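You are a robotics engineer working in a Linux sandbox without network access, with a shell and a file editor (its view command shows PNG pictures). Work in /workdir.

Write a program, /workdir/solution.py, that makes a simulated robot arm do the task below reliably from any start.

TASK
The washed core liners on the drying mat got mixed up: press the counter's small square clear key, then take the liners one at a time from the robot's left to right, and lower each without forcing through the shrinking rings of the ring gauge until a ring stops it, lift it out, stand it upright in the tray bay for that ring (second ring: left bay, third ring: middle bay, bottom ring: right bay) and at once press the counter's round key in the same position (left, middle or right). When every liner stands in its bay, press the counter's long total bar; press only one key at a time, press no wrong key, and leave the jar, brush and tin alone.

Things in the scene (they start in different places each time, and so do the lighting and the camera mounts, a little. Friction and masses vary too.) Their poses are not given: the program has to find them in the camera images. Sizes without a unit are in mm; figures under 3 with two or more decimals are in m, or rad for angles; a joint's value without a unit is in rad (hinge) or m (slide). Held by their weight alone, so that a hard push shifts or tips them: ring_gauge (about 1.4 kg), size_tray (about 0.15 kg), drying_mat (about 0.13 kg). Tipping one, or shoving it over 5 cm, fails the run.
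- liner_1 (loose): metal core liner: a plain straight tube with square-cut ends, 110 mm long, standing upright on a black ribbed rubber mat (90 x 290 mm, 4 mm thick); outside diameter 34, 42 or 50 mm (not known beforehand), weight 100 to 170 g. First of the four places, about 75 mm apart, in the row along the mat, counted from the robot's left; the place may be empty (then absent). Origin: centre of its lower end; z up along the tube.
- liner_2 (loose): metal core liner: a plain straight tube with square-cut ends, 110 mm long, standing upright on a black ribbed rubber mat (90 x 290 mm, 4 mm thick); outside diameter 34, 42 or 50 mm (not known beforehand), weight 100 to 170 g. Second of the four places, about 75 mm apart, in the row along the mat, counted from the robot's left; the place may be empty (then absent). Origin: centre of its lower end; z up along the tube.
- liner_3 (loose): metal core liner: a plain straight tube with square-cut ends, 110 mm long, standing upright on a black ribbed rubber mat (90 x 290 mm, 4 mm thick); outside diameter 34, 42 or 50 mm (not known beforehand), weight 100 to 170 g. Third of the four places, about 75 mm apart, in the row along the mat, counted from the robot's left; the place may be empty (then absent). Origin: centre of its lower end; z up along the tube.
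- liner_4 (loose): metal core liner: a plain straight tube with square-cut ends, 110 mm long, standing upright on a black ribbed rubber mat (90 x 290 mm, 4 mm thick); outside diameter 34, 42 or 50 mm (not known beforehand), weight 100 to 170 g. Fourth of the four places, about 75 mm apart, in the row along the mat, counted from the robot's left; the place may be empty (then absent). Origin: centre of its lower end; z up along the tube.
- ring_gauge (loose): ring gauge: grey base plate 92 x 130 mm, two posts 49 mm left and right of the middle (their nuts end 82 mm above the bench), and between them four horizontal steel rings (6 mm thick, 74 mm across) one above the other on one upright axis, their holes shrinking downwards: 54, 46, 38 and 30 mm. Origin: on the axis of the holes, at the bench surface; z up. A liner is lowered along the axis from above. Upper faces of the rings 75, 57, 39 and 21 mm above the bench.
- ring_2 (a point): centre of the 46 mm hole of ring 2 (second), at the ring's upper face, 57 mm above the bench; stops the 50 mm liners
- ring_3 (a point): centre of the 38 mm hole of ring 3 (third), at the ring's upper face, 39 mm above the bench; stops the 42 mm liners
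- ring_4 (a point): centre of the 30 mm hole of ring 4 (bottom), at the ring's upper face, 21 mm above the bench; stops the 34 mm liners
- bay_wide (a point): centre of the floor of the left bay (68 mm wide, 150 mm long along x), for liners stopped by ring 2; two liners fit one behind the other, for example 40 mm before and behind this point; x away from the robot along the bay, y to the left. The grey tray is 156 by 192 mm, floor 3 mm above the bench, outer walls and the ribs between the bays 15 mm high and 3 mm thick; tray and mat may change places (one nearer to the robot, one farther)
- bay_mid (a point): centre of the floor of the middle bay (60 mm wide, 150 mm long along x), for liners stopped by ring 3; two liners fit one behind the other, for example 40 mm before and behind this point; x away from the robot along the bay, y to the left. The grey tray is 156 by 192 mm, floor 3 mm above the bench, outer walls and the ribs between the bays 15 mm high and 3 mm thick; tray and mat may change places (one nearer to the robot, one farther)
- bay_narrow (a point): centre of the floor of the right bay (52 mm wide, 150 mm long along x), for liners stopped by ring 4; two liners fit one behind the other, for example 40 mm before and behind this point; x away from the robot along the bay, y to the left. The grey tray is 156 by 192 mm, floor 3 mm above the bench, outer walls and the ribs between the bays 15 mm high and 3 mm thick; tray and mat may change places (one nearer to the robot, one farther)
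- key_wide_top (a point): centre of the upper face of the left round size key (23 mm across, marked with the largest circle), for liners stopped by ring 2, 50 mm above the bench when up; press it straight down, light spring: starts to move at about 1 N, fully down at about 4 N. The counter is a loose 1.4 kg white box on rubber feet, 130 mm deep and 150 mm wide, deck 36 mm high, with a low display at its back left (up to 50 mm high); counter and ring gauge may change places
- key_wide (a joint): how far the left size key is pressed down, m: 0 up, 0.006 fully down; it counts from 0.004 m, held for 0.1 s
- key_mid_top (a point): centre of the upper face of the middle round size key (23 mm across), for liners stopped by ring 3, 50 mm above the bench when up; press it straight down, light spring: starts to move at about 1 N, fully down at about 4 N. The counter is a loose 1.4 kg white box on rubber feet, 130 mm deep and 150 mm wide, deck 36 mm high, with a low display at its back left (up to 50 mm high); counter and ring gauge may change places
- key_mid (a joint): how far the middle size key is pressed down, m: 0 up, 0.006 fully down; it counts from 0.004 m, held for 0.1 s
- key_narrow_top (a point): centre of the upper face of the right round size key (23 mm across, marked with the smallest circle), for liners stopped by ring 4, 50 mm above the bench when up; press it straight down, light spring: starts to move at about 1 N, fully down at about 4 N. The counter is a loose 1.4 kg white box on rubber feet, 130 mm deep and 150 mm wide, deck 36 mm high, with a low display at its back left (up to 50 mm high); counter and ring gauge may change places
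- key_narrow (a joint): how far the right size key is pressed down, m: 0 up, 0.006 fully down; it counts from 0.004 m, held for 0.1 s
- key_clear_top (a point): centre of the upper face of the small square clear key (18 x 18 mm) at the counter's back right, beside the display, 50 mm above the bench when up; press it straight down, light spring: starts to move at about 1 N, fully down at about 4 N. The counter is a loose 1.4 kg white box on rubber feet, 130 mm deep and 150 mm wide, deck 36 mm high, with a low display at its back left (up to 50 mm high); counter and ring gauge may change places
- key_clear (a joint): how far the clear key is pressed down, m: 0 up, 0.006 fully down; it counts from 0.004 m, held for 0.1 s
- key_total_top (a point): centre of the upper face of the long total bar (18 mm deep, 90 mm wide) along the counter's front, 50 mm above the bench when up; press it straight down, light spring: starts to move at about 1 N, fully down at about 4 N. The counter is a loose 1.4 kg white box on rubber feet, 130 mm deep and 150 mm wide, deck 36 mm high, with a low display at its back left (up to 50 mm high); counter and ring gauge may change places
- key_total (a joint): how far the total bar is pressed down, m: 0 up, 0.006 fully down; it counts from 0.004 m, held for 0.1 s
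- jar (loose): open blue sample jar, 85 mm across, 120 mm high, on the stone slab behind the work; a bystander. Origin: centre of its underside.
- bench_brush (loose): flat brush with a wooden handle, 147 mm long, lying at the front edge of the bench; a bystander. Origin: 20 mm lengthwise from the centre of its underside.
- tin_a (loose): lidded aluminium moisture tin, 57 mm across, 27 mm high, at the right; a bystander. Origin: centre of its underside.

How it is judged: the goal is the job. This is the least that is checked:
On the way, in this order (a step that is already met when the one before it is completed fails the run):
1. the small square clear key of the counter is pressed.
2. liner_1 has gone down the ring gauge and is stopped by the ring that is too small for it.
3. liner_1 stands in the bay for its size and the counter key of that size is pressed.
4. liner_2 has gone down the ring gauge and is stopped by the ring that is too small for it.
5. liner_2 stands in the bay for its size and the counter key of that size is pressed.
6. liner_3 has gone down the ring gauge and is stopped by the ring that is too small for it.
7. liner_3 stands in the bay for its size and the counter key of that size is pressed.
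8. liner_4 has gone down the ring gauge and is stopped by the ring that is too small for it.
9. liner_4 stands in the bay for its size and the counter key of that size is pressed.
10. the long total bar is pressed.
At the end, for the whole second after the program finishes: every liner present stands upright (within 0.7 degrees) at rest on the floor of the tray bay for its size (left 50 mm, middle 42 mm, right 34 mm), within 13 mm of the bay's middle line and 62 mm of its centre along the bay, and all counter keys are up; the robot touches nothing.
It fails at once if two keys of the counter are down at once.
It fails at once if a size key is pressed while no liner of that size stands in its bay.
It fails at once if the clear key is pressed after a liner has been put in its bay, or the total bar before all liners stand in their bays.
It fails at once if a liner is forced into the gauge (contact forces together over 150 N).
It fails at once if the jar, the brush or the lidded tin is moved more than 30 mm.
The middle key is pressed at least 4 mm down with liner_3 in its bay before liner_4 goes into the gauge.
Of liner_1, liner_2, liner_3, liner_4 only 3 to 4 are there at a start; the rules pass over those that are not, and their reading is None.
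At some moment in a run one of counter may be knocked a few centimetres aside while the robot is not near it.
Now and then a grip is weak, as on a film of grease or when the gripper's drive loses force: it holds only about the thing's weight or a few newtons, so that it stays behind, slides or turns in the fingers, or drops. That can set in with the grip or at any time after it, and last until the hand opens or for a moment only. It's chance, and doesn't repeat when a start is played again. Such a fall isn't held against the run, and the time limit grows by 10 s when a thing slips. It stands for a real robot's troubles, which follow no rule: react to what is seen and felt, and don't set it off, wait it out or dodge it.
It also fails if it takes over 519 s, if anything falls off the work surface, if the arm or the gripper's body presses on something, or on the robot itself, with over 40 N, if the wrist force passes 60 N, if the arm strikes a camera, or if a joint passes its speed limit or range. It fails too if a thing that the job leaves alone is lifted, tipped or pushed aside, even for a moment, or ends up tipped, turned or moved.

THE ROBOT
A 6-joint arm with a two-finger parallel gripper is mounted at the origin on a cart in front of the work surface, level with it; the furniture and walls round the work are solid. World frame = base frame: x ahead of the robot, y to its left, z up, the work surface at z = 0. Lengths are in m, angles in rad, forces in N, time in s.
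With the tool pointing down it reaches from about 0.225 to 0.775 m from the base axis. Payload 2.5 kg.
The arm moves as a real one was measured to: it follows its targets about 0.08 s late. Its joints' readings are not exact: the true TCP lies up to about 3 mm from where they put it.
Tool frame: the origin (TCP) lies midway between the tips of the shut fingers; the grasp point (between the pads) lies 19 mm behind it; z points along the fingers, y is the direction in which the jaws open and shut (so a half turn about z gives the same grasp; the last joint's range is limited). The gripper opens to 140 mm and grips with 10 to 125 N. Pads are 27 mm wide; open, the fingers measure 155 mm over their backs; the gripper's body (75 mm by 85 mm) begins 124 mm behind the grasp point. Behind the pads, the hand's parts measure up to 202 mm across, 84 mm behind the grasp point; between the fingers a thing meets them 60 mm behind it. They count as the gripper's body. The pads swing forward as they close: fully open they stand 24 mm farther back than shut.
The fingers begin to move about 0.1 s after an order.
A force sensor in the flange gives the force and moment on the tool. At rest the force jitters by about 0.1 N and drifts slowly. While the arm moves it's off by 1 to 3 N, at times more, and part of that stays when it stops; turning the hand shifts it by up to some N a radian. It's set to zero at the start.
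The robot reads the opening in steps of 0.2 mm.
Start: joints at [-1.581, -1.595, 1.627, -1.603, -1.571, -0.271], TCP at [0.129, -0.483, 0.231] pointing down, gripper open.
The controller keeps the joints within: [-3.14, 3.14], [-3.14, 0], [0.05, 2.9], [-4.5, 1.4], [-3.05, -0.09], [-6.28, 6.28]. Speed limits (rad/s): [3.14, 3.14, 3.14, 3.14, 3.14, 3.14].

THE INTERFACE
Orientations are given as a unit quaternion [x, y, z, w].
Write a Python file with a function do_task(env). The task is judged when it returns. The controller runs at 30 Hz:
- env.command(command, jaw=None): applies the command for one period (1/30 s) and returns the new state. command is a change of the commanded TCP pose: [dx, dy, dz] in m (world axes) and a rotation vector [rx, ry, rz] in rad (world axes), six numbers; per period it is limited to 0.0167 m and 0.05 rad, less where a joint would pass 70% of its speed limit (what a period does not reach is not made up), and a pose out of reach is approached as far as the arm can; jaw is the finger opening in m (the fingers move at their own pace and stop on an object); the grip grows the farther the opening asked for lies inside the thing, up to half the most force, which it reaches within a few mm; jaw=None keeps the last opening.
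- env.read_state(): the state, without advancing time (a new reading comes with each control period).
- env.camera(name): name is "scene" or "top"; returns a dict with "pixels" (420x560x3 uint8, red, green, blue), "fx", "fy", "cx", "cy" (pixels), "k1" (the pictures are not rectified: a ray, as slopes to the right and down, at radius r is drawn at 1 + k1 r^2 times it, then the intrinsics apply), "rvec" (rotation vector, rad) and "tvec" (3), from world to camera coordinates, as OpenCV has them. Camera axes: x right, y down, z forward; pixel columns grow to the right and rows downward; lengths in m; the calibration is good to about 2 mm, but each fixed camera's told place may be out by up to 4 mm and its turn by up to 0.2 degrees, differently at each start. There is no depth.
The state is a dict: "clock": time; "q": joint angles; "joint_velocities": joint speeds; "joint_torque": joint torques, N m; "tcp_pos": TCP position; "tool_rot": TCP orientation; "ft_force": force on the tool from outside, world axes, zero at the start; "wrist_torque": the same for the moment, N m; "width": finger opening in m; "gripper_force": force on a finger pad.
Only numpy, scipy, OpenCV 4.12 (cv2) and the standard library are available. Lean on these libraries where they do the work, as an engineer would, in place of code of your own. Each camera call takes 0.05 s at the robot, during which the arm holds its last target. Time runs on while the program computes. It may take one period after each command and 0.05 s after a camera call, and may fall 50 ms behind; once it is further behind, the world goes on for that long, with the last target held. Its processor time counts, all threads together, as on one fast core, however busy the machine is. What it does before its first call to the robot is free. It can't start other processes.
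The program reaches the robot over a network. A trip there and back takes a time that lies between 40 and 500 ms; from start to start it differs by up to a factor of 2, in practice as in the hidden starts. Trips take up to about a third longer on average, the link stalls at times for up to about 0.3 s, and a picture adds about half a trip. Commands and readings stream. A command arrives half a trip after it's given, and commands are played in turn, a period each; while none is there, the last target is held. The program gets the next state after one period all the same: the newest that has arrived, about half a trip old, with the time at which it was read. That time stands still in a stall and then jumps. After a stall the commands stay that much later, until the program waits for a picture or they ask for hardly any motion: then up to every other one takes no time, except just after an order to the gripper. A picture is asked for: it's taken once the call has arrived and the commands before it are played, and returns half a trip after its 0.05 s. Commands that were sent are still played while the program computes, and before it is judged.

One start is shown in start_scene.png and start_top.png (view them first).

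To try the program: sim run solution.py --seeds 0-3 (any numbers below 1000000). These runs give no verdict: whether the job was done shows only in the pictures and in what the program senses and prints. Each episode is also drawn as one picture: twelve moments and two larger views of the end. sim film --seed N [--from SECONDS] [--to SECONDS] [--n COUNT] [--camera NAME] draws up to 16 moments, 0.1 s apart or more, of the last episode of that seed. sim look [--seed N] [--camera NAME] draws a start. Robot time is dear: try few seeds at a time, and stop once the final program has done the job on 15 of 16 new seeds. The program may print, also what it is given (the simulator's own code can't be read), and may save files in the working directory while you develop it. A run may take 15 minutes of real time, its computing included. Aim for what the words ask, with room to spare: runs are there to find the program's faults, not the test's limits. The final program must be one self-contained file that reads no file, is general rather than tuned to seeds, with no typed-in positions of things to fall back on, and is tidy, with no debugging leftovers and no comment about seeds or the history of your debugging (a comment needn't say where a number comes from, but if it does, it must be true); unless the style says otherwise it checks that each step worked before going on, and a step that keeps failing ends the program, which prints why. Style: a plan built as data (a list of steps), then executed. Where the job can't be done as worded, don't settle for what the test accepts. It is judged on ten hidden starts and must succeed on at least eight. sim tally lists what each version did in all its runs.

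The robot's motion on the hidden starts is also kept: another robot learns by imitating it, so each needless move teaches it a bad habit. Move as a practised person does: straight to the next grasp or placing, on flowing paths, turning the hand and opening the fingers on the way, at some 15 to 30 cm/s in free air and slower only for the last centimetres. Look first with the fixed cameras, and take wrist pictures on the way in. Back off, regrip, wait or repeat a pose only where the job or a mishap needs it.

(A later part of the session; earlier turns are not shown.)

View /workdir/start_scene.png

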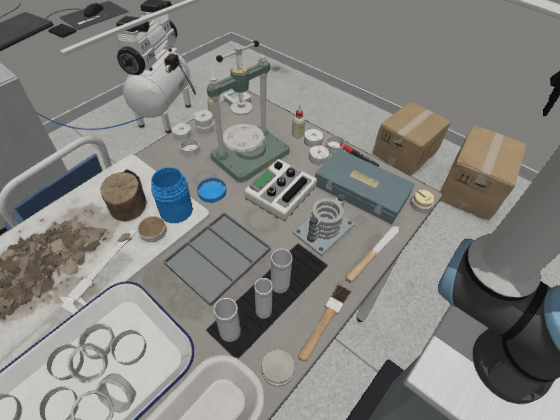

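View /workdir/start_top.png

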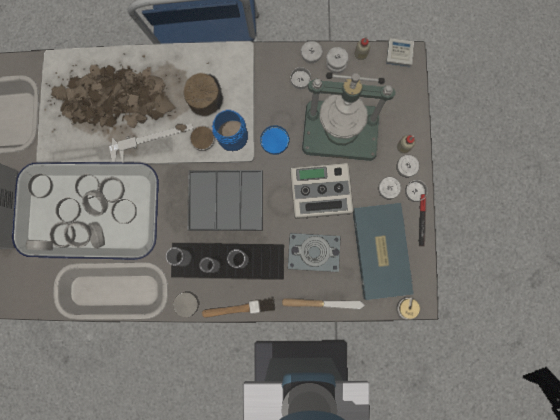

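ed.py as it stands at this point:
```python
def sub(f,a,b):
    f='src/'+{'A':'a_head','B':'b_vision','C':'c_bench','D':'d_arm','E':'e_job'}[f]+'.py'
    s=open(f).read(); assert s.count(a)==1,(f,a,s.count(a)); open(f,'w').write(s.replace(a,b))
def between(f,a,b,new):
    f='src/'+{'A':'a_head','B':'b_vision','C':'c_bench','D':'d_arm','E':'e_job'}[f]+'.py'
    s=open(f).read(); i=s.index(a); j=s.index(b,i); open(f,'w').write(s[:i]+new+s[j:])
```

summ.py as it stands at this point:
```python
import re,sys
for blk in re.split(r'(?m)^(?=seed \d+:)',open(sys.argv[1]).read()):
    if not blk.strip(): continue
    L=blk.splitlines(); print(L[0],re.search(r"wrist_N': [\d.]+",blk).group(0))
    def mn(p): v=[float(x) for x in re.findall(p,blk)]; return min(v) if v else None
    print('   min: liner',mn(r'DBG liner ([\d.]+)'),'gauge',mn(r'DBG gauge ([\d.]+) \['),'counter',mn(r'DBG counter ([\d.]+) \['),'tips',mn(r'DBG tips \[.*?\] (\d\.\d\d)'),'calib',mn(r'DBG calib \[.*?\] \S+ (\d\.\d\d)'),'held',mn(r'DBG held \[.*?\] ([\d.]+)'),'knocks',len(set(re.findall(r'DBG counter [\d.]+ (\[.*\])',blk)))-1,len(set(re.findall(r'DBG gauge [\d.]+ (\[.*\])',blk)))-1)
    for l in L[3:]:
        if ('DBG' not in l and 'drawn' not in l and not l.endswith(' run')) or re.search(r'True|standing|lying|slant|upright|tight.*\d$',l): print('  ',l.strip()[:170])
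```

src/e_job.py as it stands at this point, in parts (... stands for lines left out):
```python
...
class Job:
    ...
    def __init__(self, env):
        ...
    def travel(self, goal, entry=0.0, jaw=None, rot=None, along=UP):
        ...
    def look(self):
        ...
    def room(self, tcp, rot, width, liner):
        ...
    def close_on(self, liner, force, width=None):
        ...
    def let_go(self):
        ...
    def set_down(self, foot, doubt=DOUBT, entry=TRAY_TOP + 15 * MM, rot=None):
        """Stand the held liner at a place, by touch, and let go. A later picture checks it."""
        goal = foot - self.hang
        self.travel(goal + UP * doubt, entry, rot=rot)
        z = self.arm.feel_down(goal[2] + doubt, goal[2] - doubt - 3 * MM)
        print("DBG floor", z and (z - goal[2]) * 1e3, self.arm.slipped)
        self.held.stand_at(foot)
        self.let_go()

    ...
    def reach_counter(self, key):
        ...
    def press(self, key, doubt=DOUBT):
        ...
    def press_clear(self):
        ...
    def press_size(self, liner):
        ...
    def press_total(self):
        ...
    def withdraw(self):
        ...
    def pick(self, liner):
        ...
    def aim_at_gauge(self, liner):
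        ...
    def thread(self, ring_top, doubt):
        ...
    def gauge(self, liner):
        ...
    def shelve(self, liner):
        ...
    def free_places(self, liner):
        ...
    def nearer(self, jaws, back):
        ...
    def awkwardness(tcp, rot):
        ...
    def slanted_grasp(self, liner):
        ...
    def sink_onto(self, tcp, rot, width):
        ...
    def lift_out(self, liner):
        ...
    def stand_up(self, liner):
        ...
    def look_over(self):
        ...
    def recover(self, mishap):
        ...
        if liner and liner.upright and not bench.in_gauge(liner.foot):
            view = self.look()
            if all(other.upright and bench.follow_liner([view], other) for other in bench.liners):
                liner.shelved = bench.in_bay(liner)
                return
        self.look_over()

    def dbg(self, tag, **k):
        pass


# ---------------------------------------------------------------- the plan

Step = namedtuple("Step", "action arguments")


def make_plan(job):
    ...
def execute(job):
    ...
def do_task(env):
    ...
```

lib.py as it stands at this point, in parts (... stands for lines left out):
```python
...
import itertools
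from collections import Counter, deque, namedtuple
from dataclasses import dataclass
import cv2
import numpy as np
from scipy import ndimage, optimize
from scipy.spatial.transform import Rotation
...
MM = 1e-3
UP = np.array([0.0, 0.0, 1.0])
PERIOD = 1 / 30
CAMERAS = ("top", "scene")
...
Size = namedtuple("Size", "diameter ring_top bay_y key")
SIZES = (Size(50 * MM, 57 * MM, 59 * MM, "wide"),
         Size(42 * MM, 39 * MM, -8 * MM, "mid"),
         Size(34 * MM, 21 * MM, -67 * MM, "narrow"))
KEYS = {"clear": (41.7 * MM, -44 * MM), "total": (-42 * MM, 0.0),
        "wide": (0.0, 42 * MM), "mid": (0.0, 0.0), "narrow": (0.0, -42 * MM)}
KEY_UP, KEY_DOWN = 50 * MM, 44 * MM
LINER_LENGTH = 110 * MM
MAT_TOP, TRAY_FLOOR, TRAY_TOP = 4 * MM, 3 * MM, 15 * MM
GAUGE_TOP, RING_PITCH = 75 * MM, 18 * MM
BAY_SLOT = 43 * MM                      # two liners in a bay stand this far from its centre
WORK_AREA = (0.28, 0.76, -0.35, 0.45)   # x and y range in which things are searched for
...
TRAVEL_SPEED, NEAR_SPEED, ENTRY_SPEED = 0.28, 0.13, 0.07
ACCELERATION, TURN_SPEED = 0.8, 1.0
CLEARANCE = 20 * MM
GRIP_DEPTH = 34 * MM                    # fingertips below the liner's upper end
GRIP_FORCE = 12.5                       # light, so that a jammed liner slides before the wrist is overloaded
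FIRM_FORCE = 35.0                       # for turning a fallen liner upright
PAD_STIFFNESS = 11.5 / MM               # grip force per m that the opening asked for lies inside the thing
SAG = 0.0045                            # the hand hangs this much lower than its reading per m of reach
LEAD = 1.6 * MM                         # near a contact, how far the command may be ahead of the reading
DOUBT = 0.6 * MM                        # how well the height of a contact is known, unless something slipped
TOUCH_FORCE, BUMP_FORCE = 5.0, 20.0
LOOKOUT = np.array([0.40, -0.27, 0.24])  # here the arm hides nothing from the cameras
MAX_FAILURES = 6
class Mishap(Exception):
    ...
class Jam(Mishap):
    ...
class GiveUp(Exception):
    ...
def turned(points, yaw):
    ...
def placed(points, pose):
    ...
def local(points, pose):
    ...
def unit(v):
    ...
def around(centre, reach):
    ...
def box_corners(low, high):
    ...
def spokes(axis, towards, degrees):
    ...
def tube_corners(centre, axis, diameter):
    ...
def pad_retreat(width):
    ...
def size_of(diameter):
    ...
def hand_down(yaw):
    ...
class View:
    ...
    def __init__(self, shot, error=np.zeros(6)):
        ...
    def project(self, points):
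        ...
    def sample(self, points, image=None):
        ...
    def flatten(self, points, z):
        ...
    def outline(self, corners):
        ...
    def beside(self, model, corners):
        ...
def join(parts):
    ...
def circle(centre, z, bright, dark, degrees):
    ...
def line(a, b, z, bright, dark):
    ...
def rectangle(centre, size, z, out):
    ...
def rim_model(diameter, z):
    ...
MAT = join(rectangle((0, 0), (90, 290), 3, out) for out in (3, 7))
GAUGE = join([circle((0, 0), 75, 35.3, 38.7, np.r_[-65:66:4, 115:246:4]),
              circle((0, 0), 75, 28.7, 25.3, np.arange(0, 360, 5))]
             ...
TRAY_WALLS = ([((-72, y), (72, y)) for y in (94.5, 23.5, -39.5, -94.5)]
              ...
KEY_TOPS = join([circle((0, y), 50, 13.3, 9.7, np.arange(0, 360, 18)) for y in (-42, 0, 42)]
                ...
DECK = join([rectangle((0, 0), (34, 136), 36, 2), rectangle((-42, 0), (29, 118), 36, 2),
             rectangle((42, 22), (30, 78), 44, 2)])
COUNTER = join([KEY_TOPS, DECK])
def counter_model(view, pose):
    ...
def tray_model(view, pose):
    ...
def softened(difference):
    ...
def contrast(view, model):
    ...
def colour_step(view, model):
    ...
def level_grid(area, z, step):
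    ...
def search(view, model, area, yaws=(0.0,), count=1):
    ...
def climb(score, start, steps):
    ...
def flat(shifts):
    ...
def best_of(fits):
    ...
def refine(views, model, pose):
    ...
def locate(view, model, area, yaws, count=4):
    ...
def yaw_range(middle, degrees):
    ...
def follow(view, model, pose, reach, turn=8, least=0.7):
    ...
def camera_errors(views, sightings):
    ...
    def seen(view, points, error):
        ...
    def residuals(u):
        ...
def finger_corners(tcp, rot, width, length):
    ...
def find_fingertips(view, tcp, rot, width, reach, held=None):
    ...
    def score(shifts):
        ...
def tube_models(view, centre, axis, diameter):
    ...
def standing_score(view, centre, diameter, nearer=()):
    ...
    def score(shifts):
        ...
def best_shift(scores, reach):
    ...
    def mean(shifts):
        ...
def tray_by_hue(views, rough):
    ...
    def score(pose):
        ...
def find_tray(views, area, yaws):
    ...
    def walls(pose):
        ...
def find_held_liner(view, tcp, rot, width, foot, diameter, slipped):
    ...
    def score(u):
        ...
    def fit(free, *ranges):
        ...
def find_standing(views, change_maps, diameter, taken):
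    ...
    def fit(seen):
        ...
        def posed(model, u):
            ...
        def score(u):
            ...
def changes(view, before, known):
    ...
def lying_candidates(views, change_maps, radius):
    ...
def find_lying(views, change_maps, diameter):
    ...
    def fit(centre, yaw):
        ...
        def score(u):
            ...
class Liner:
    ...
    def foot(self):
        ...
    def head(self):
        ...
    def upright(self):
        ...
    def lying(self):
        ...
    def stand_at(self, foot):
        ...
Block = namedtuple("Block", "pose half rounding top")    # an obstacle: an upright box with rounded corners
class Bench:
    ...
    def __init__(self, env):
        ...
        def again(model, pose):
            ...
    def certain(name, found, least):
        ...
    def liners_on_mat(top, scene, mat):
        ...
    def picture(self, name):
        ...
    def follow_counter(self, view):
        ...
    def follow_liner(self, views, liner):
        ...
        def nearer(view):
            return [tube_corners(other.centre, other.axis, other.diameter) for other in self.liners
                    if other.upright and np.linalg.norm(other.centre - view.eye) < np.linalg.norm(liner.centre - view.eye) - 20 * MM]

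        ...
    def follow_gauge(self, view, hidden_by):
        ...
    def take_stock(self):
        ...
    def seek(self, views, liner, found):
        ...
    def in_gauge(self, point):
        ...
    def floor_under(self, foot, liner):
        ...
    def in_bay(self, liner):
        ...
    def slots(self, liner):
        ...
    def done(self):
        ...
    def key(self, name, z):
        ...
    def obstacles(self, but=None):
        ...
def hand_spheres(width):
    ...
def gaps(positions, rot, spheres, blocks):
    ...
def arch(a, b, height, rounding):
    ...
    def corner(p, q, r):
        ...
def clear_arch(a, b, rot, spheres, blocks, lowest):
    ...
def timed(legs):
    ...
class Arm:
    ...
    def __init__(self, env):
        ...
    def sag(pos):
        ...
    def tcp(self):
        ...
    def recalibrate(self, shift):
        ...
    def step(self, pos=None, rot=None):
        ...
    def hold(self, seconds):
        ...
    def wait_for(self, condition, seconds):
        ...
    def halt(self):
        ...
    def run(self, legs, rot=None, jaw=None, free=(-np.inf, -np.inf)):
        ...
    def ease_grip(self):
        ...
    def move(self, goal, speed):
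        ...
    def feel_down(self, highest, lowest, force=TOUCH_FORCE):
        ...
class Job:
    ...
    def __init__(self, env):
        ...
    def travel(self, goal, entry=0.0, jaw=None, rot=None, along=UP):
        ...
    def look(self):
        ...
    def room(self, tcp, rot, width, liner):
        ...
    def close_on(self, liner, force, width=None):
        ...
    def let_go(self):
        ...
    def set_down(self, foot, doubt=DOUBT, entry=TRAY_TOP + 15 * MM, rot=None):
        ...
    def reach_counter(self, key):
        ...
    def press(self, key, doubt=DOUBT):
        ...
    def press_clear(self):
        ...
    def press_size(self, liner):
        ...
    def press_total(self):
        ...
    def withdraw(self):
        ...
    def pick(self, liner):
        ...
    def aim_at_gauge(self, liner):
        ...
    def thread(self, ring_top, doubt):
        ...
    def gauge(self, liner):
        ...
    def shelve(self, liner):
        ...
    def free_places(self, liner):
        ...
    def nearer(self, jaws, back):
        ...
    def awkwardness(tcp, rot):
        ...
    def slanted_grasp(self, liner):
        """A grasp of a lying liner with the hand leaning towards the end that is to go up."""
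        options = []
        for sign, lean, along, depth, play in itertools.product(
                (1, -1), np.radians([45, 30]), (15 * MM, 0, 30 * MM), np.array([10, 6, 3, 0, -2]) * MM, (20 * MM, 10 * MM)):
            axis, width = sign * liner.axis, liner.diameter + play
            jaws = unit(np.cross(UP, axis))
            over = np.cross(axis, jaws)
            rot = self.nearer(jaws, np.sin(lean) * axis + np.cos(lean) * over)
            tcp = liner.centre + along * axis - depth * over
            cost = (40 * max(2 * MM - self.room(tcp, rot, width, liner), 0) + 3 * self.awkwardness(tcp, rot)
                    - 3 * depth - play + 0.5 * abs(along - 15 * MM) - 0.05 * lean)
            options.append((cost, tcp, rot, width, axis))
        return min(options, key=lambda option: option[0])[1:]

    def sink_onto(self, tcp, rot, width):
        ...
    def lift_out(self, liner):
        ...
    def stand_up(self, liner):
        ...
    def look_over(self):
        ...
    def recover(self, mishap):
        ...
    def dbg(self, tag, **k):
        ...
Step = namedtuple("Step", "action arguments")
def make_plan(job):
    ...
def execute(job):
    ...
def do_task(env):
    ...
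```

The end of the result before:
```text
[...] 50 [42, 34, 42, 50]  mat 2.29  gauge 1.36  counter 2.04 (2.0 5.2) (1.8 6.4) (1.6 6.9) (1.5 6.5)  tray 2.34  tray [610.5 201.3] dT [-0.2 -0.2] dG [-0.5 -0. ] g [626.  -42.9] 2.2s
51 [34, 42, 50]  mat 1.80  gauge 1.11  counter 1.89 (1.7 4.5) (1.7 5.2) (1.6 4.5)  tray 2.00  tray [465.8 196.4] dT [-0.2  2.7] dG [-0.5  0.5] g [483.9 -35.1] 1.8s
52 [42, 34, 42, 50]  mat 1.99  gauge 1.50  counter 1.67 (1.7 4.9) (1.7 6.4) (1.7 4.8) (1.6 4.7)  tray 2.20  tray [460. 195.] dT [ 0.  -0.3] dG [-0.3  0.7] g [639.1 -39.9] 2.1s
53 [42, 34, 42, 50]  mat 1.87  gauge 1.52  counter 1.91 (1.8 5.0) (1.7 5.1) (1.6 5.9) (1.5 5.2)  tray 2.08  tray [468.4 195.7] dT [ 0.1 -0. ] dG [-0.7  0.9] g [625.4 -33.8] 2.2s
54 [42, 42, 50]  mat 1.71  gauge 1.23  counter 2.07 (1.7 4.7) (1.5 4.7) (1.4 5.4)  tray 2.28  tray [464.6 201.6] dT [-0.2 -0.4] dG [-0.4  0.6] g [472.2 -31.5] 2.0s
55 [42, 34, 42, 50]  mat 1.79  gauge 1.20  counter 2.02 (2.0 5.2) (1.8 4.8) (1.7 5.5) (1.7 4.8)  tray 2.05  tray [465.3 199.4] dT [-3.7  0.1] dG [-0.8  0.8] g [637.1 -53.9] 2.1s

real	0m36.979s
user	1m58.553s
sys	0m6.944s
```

```bash
cd /workdir && cat > build.py <<'E'
import glob,re
s=''.join(open(f).read() for f in sorted(glob.glob('src/[a-e]_*.py')))
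s=s.replace('''
    def dbg(self, tag, **k):
        pass
''','')
s=''.join(l for l in s.splitlines(True) if 'DBG' not in l and 'self.dbg(' not in l)
s=s.replace('z = self.arm.feel_down(goal[2] + doubt, goal[2] - doubt - 3','self.arm.feel_down(goal[2] + doubt, goal[2] - doubt - 3')
open('solution.py','w').write(s.rstrip()+'\n')
E
python3 build.py; awk 'length>120{print FILENAME": "FNR": "length": "$0}' solution.py; python3 -m pyflakes solution.py 2>&1 | head; grep -n -i 'dbg\|seed' solution.py; python3 - <<'E'
import re,ast
s=open('/workdir/solution.py').read()
t=ast.parse(s)
names=set()
for n in ast.walk(t):
    if isinstance(n,(ast.FunctionDef,ast.ClassDef)): names.add(n.name)
    if isinstance(n,ast.Name) and isinstance(n.ctx,ast.Store): names.add(n.id)
    if isinstance(n,ast.Attribute) and isinstance(n.ctx,ast.Store): names.add(n.attr)
print([n for n in names if len(re.findall(r'\b'+n+r'\b',s))<2])
for f in ast.walk(t):
    if isinstance(f,ast.FunctionDef):
        st={n.id for n in ast.walk(f) if isinstance(n,ast.Name) and isinstance(n.ctx,ast.Store)}|{a.arg for a in f.args.args}
        ld={n.id for n in ast.walk(f) if isinstance(n,ast.Name) and isinstance(n.ctx,ast.Load)}
        if st-ld-{'_'}: print(f.name,st-ld-{'_'})
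E
```

```text
solution.py: 480: 121:             return model[:, None] @ Rotation.from_rotvec(-np.c_[u[:, 3:], np.zeros(len(u))]).as_matrix() + u[:, None, :3]
solution.py: 667: 133:                     if other.upright and np.linalg.norm(other.centre - view.eye) < np.linalg.norm(liner.centre - view.eye) - 20 * MM]
solution.py: 1208: 124:                 (1, -1), np.radians([45, 30]), (15 * MM, 0, 30 * MM), np.array([10, 6, 3, 0, -2]) * MM, (20 * MM, 10 * MM)):
['do_task']
```

```bash
cd /workdir && cat > e2.py <<'E'
from ed import *
sub('B','''            return model[:, None] @ Rotation.from_rotvec(-np.c_[u[:, 3:], np.zeros(len(u))]).as_matrix() + u[:, None, :3]
''','''            axes = Rotation.from_rotvec(-np.c_[u[:, 3:], np.zeros(len(u))]).as_matrix()
            return model[:, None] @ axes + u[:, None, :3]
''')
sub('C','''            return [tube_corners(other.centre, other.axis, other.diameter) for other in self.liners
                    if other.upright and np.linalg.norm(other.centre - view.eye) < np.linalg.norm(liner.centre - view.eye) - 20 * MM]
''','''            limit = np.linalg.norm(liner.centre - view.eye) - 20 * MM
            return [tube_corners(other.centre, other.axis, other.diameter) for other in self.liners
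                    if other.upright and np.linalg.norm(other.centre - view.eye) < limit]
''')
sub('E','''        for sign, lean, along, depth, play in itertools.product(
                (1, -1), np.radians([45, 30]), (15 * MM, 0, 30 * MM), np.array([10, 6, 3, 0, -2]) * MM, (20 * MM, 10 * MM)):
''','''        lengths = (np.multiply(values, MM) for values in ((15, 0, 30), (10, 6, 3, 0, -2), (20, 10)))
        for sign, lean, along, depth, play in itertools.product((1, -1), np.radians([45, 30]), *lengths):
''')
E
python3 e2.py; python3 build.py; cat src/[a-e]_*.py > lib.py; cat sliptail.py; tail -12 dev.py; ls; sim tally | tail -40
```

```text
_pick=Job.pick; _shelve=Job.shelve
ST=dict(n=0,k=None,dur=0,rng=None)
def hook(s,jaw):
    if ST['k'] is None: return jaw
    ST['k']-=1
    if ST['k']==0: print('INJECT',ST['dur'],REC['log'][-1][2]['clock'])
    if ST['k']<=-ST['dur']: ST['k']=None; return jaw
    return jaw+.0025 if ST['k']<=0 else jaw
HOOK=hook
def arm_it(job,phase):
    if ST['rng'] is None: ST['rng']=np.random.default_rng(int(job.bench.gauge[0]*1e6)+SALT); ST['done']=set()
    key=(phase,job.bench.done())
    if key in PLAN and key not in ST['done']:
        ST['done'].add(key); ST['dur']=PLAN[key]; ST['k']=int(ST['rng'].integers(*WIN))
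def pick(self,l): _pick(self,l); arm_it(self,'carry')
def shelve(self,l): arm_it(self,'shelve'); _shelve(self,l)
Job.pick=pick; Job.shelve=shelve
    if ST['k']<=-ST['dur']: ST['k']=None; return jaw
    return jaw+.0025 if ST['k']<=0 else jaw
HOOK=hook
def arm_it(job,phase):
    if ST['rng'] is None: ST['rng']=np.random.default_rng(int(job.bench.gauge[0]*1e6)+SALT); ST['done']=set()
    key=(phase,job.bench.done())
    if key in PLAN and key not in ST['done']:
        ST['done'].add(key); ST['dur']=PLAN[key]; ST['k']=int(ST['rng'].integers(*WIN))
def pick(self,l): _pick(self,l); arm_it(self,'carry')
def shelve(self,l): arm_it(self,'shelve'); _shelve(self,l)
Job.pick=pick; Job.shelve=shelve
SALT=0;WIN=(18,32);PLAN={('shelve',0):20}
a1.py
a2.py
a3.py
build.py
data
dev.py
droptail.py
e1.py
e2.py
ed.py
exp1.pkl
exp1.py
exp1_tail.py
grab.py
hv.py
lg.py
lib.py
o.py
out.txt
pics
pl.py
pv.py
pv2.py
rec
scene.png
sliptail.py
solution.py
src
start_scene.png
start_top.png
summ.py
t1.py
t10.py
t11.py
t12.py
t2.py
t3.py
t3.txt
t4.py
t5.py
t6.py
t7.py
t8.py
t9.py
top.png
v.py
vis.py
versions 1-2: 56 runs
version 3, exp1.py: 1 runs, on seeds 0; peak wrist force 33 N, highest fall 0 mm, largest shift of a thing to be left alone 0 mm
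version 4, dev.py: 2 runs, on seeds 1-2; peak wrist force 21 N, highest fall 0 mm, largest shift of a thing to be left alone 0 mm
version 5, dev.py: 4 runs, on seeds 4-7; peak wrist force 61 N, highest fall 0 mm, largest shift of a thing to be left alone 6 mm
version 6, dev.py: 3 runs, on seeds 8-10; peak wrist force 62 N, highest fall 104 mm, largest shift of a thing to be left alone 0 mm
version 7, dev.py: 4 runs, on seeds 4-7; peak wrist force 22 N, highest fall 0 mm, largest shift of a thing to be left alone 7 mm
version 8, dev.py: 2 runs, on seeds 11-12; peak wrist force 39 N, highest fall 59 mm, largest shift of a thing to be left alone 0 mm
version 9, dev.py: 3 runs, on seeds 20-22; peak wrist force 25 N, highest fall 0 mm, largest shift of a thing to be left alone 0 mm
version 10, dev.py: 5 runs, on seeds 20,110-111,132-133; peak wrist force 22 N, highest fall 0 mm, largest shift of a thing to be left alone 10 mm
version 11, dev.py: 4 runs, on seeds 30-33; peak wrist force 60 N, highest fall 120 mm, largest shift of a thing to be left alone 16 mm
version 12, dev.py: 1 runs, on seeds 31; peak wrist force 17 N, highest fall 96 mm, largest shift of a thing to be left alone 0 mm
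version 13, dev.py: 2 runs, on seeds 34-35; peak wrist force 21 N, highest fall 71 mm, largest shift of a thing to be left alone 0 mm
version 14, dev.py: 1 runs, on seeds 11; peak wrist force 73 N, highest fall 22 mm, largest shift of a thing to be left alone 0 mm
The program as it stands hasn't run.
```

```bash
cd /workdir && cat lib.py src/z_dev.py sliptail.py > dev.py && cat >> dev.py <<'E'
SALT=0;WIN=(18,32);PLAN={('shelve',0):20}
_su=Job.stand_up
def su(self,l):
    if not ST.get('lo'):
        ST['lo']=1; self.lift_out(l); print('LIFTED OUT')
    _su(self,l)
su.__name__='stand_up'
Job.stand_up=su
E
sim run dev.py --seeds 35 > out.txt 2>&1; python3 summ.py out.txt; tail -5 out.txt
```

```text
seed 35: ran (67.65 s, 2.27 s of it while the program computed) wrist_N': 21.95
   min: liner 1.77 gauge 1.44 counter 1.41 tips 2.44 calib 2.36 held 2.56 knocks 0 0
   INJECT 20 16.45
   17.7 s, shelve: the liner has left the fingers
   DBG standing [655.79  54.4   55.69] [0. 0. 1.] 6.463517665863037
   Done. Liners from left to right: mid, mid, wide
   rec/r031.pkl
    DBG key total 0.04404320479538818
    Done. Liners from left to right: mid, mid, wide
    rec/r031.pkl
seed 35 drawn, picture: /workdir/pics/film_89_35.png
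1 run
```

```bash
cd /workdir && sim run dev.py --seeds 34 > out.txt 2>&1; python3 summ.py out.txt; tail -3 out.txt
```

```text
seed 34: ran (106.39 s, 3.28 s of it while the program computed) wrist_N': 35.25
   min: liner 1.51 gauge 1.08 counter 1.59 tips 2.0 calib 2.03 held 2.53 knocks 0 0
   INJECT 20 18.2
   19.5 s, shelve: the liner has left the fingers
   DBG standing [ 333.63 -235.8    65.32] [ 0.15 -0.11  0.98] 3.531130075454712
   DBG lying [390.98  37.03  22.85] [0.24 0.97 0.  ] 4.647887229919434
   LIFTED OUT
   DBG slant [595.15 309.66  15.  ] [-0.71  0.01  0.71] 0.062 0.002757359312880717 0
   DBG upright 0.06685963569270609 [609.17 249.42   4.  ] [ 0.11 -0.7   0.71]
   Done. Liners from left to right: mid, mid, wide
   rec/r032.pkl
    rec/r032.pkl
seed 34 drawn, picture: /workdir/pics/film_90_34.png
1 run
```

View /workdir/pics/film_90_34.png

```bash
cd /workdir && head -5 out.txt
```

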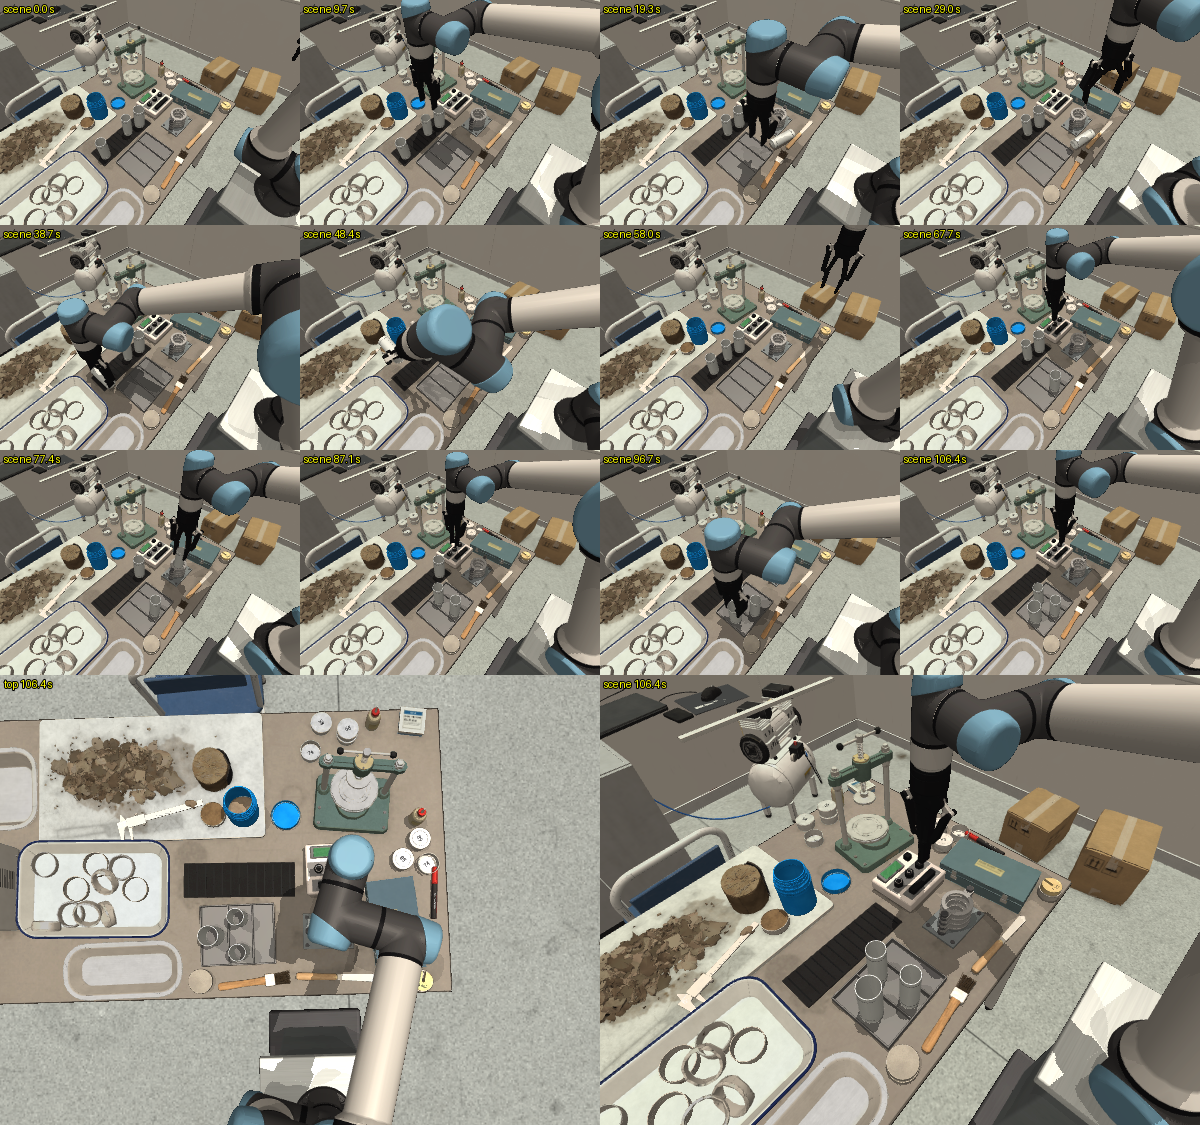

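```text
seed 34: ran (106.39 s, 3.28 s of it while the program computed)
  peaks (forces smoothed over 0.04 s; joint_speed as a share of its limit): {'wrist_N': 35.25, 'joint_speed': 0.4}
  printed:
    DBG mat 1.96 DBG gauge 1.31 DBG counter 1.88 DBG(1.9 4.8) DBG(1.8 5.2) DBG(1.7 6.2) DBG tray 1.87 DBG counter 1.74 [627.07 -49.49   0.98]
    DBG liner 6.26 [-0.34  0.05] 1
```

```bash
cd /workdir && md5sum solution.py && sim run solution.py --seeds 200-203 2>&1 | tee f1.txt
```

```text
187fc35353cd21856ac7f2a312b12b0b  solution.py
seed 200: ran (82.7 s, 0.79 s of it while the program computed)
  peaks (forces smoothed over 0.04 s; joint_speed as a share of its limit): {'wrist_N': 21.84, 'joint_speed': 0.26}
  printed:
    Done. Liners from left to right: mid, narrow, mid, wide
seed 201: ran (60.49 s, 0.78 s of it while the program computed)
  peaks (forces smoothed over 0.04 s; joint_speed as a share of its limit): {'wrist_N': 21.12, 'joint_speed': 0.26}
  printed:
    Done. Liners from left to right: narrow, mid, wide
seed 202: ran (73.98 s, 0.76 s of it while the program computed)
  peaks (forces smoothed over 0.04 s; joint_speed as a share of its limit): {'wrist_N': 15.57, 'joint_speed': 0.26}
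  printed:
    Done. Liners from left to right: mid, narrow, mid, wide
seed 203: ran (82.42 s, 0.96 s of it while the program computed)
  peaks (forces smoothed over 0.04 s; joint_speed as a share of its limit): {'wrist_N': 20.82, 'joint_speed': 0.26}
  printed:
    Done. Liners from left to right: mid, narrow, mid, wide
seed 200 drawn, picture: /workdir/pics/film_94_200.png
seed 201 drawn, picture: /workdir/pics/film_94_201.png
seed 202 drawn, picture: /workdir/pics/film_94_202.png
seed 203 drawn, picture: /workdir/pics/film_94_203.png
4 run
```

```bash
cd /workdir && cat > ends.py <<'E'
import sys,glob,cv2,numpy as np
rows=[]
for s in sys.argv[1:]:
    f=max(glob.glob(f'pics/film_*_{s}.png'),key=lambda f:int(f.split('_')[1]))
    im=cv2.imread(f); a=im[675+120:675+350,140:470]; b=im[675+140:675+400,720:1093]
    a=cv2.resize(a,None,fx=400/230,fy=400/230,interpolation=cv2.INTER_CUBIC); b=cv2.resize(b,(int(373*400/260),400),interpolation=cv2.INTER_CUBIC)
    r=np.hstack([a[:400],b]); cv2.putText(r,s,(5,25),0,.9,(0,255,255),2); rows.append(r)
cv2.imwrite('top.png',np.vstack(rows))
E
python3 ends.py 200 201 202 203
```

View /workdir/top.png

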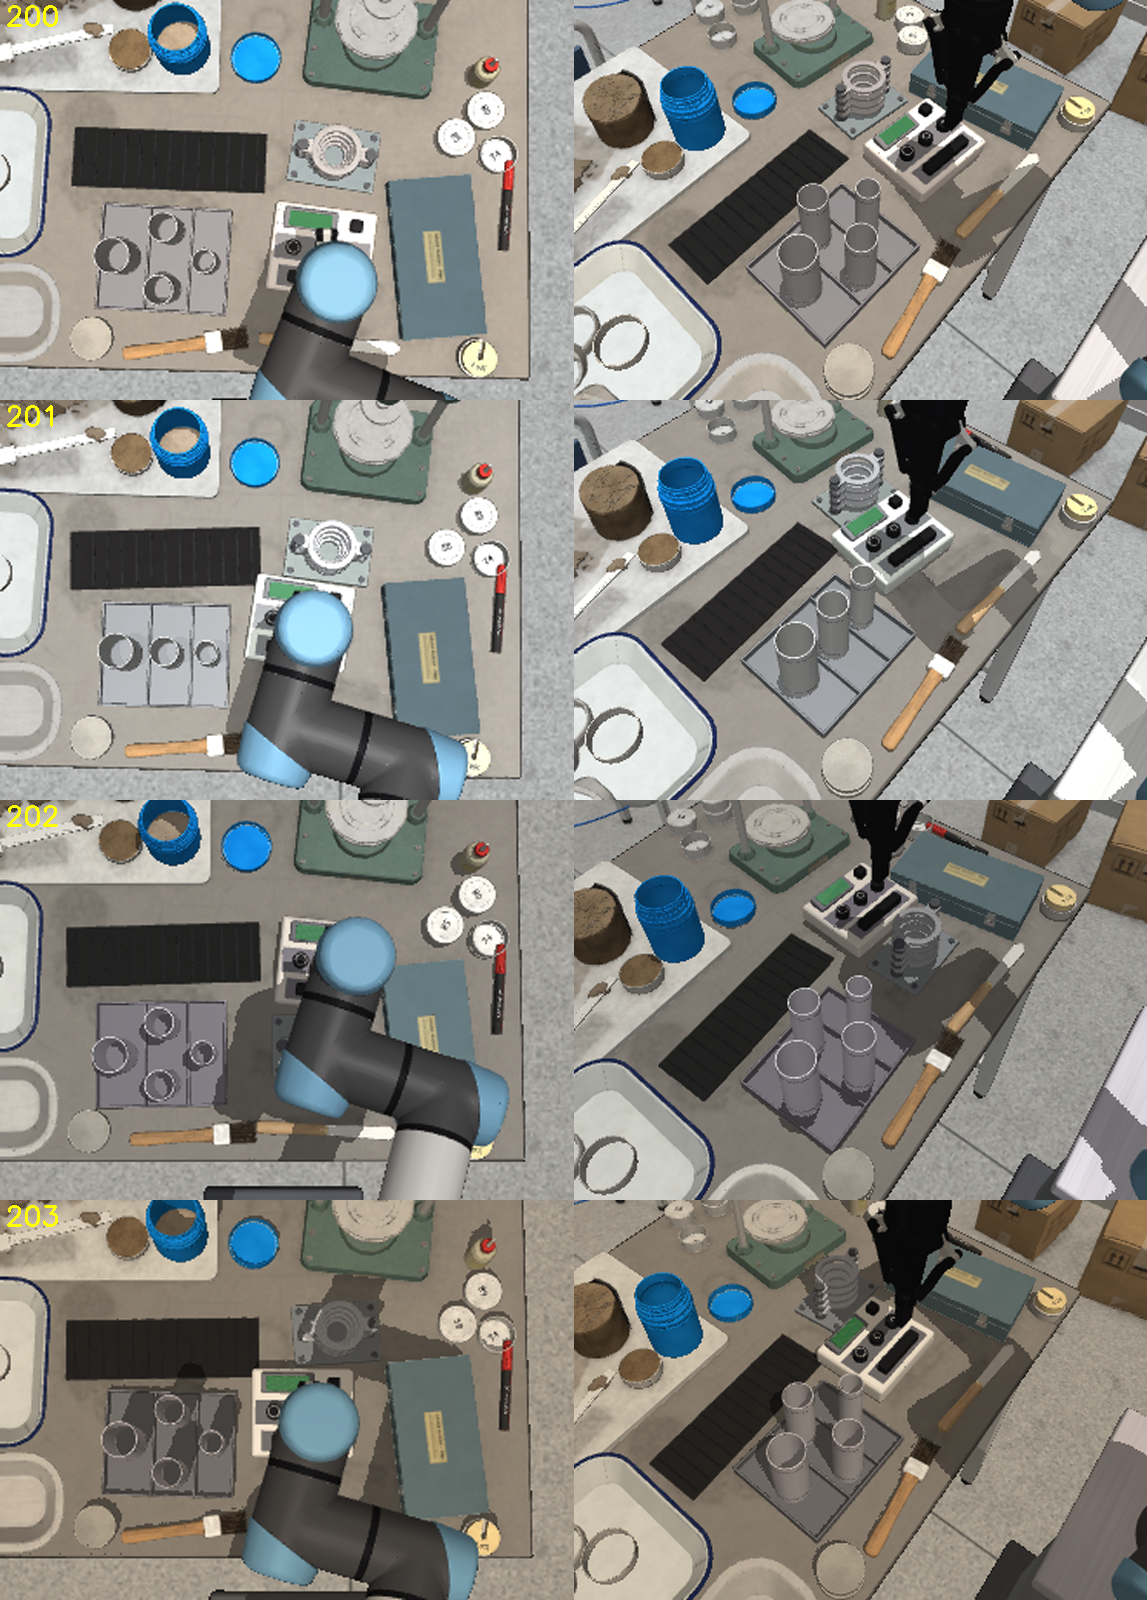

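```bash
cd /workdir && sim run solution.py --seeds 204-207 2>&1 | tee f2.txt | grep -v drawn; python3 ends.py 204 205 206 207
```

View /workdir/top.png

```text
seed 204: ran (82.37 s, 0.63 s of it while the program computed)
  peaks (forces smoothed over 0.04 s; joint_speed as a share of its limit): {'wrist_N': 23.05, 'joint_speed': 0.26}
  printed:
    Done. Liners from left to right: mid, narrow, mid, wide
seed 205: ran (107.91 s, 2.89 s of it while the program computed)
  peaks (forces smoothed over 0.04 s; joint_speed as a share of its limit): {'wrist_N': 21.14, 'joint_speed': 0.45}
  printed:
    50.1 s, gauge: no ring was felt to stop the liner
    Done. Liners from left to right: mid, narrow, mid, wide
seed 206: ran (56.59 s, 0.65 s of it while the program computed)
  peaks (forces smoothed over 0.04 s; joint_speed as a share of its limit): {'wrist_N': 21.52, 'joint_speed': 0.26}
  printed:
    Done. Liners from left to right: mid, mid, wide
seed 207: ran (79.2 s, 1.0 s of it while the program computed)
  peaks (forces smoothed over 0.04 s; joint_speed as a share of its limit): {'wrist_N': 15.51, 'joint_speed': 0.23}
  printed:
    11.2 s, gauge: the liner has left the fingers
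    Done. Liners from left to right: mid, narrow, mid, wide
4 run
```

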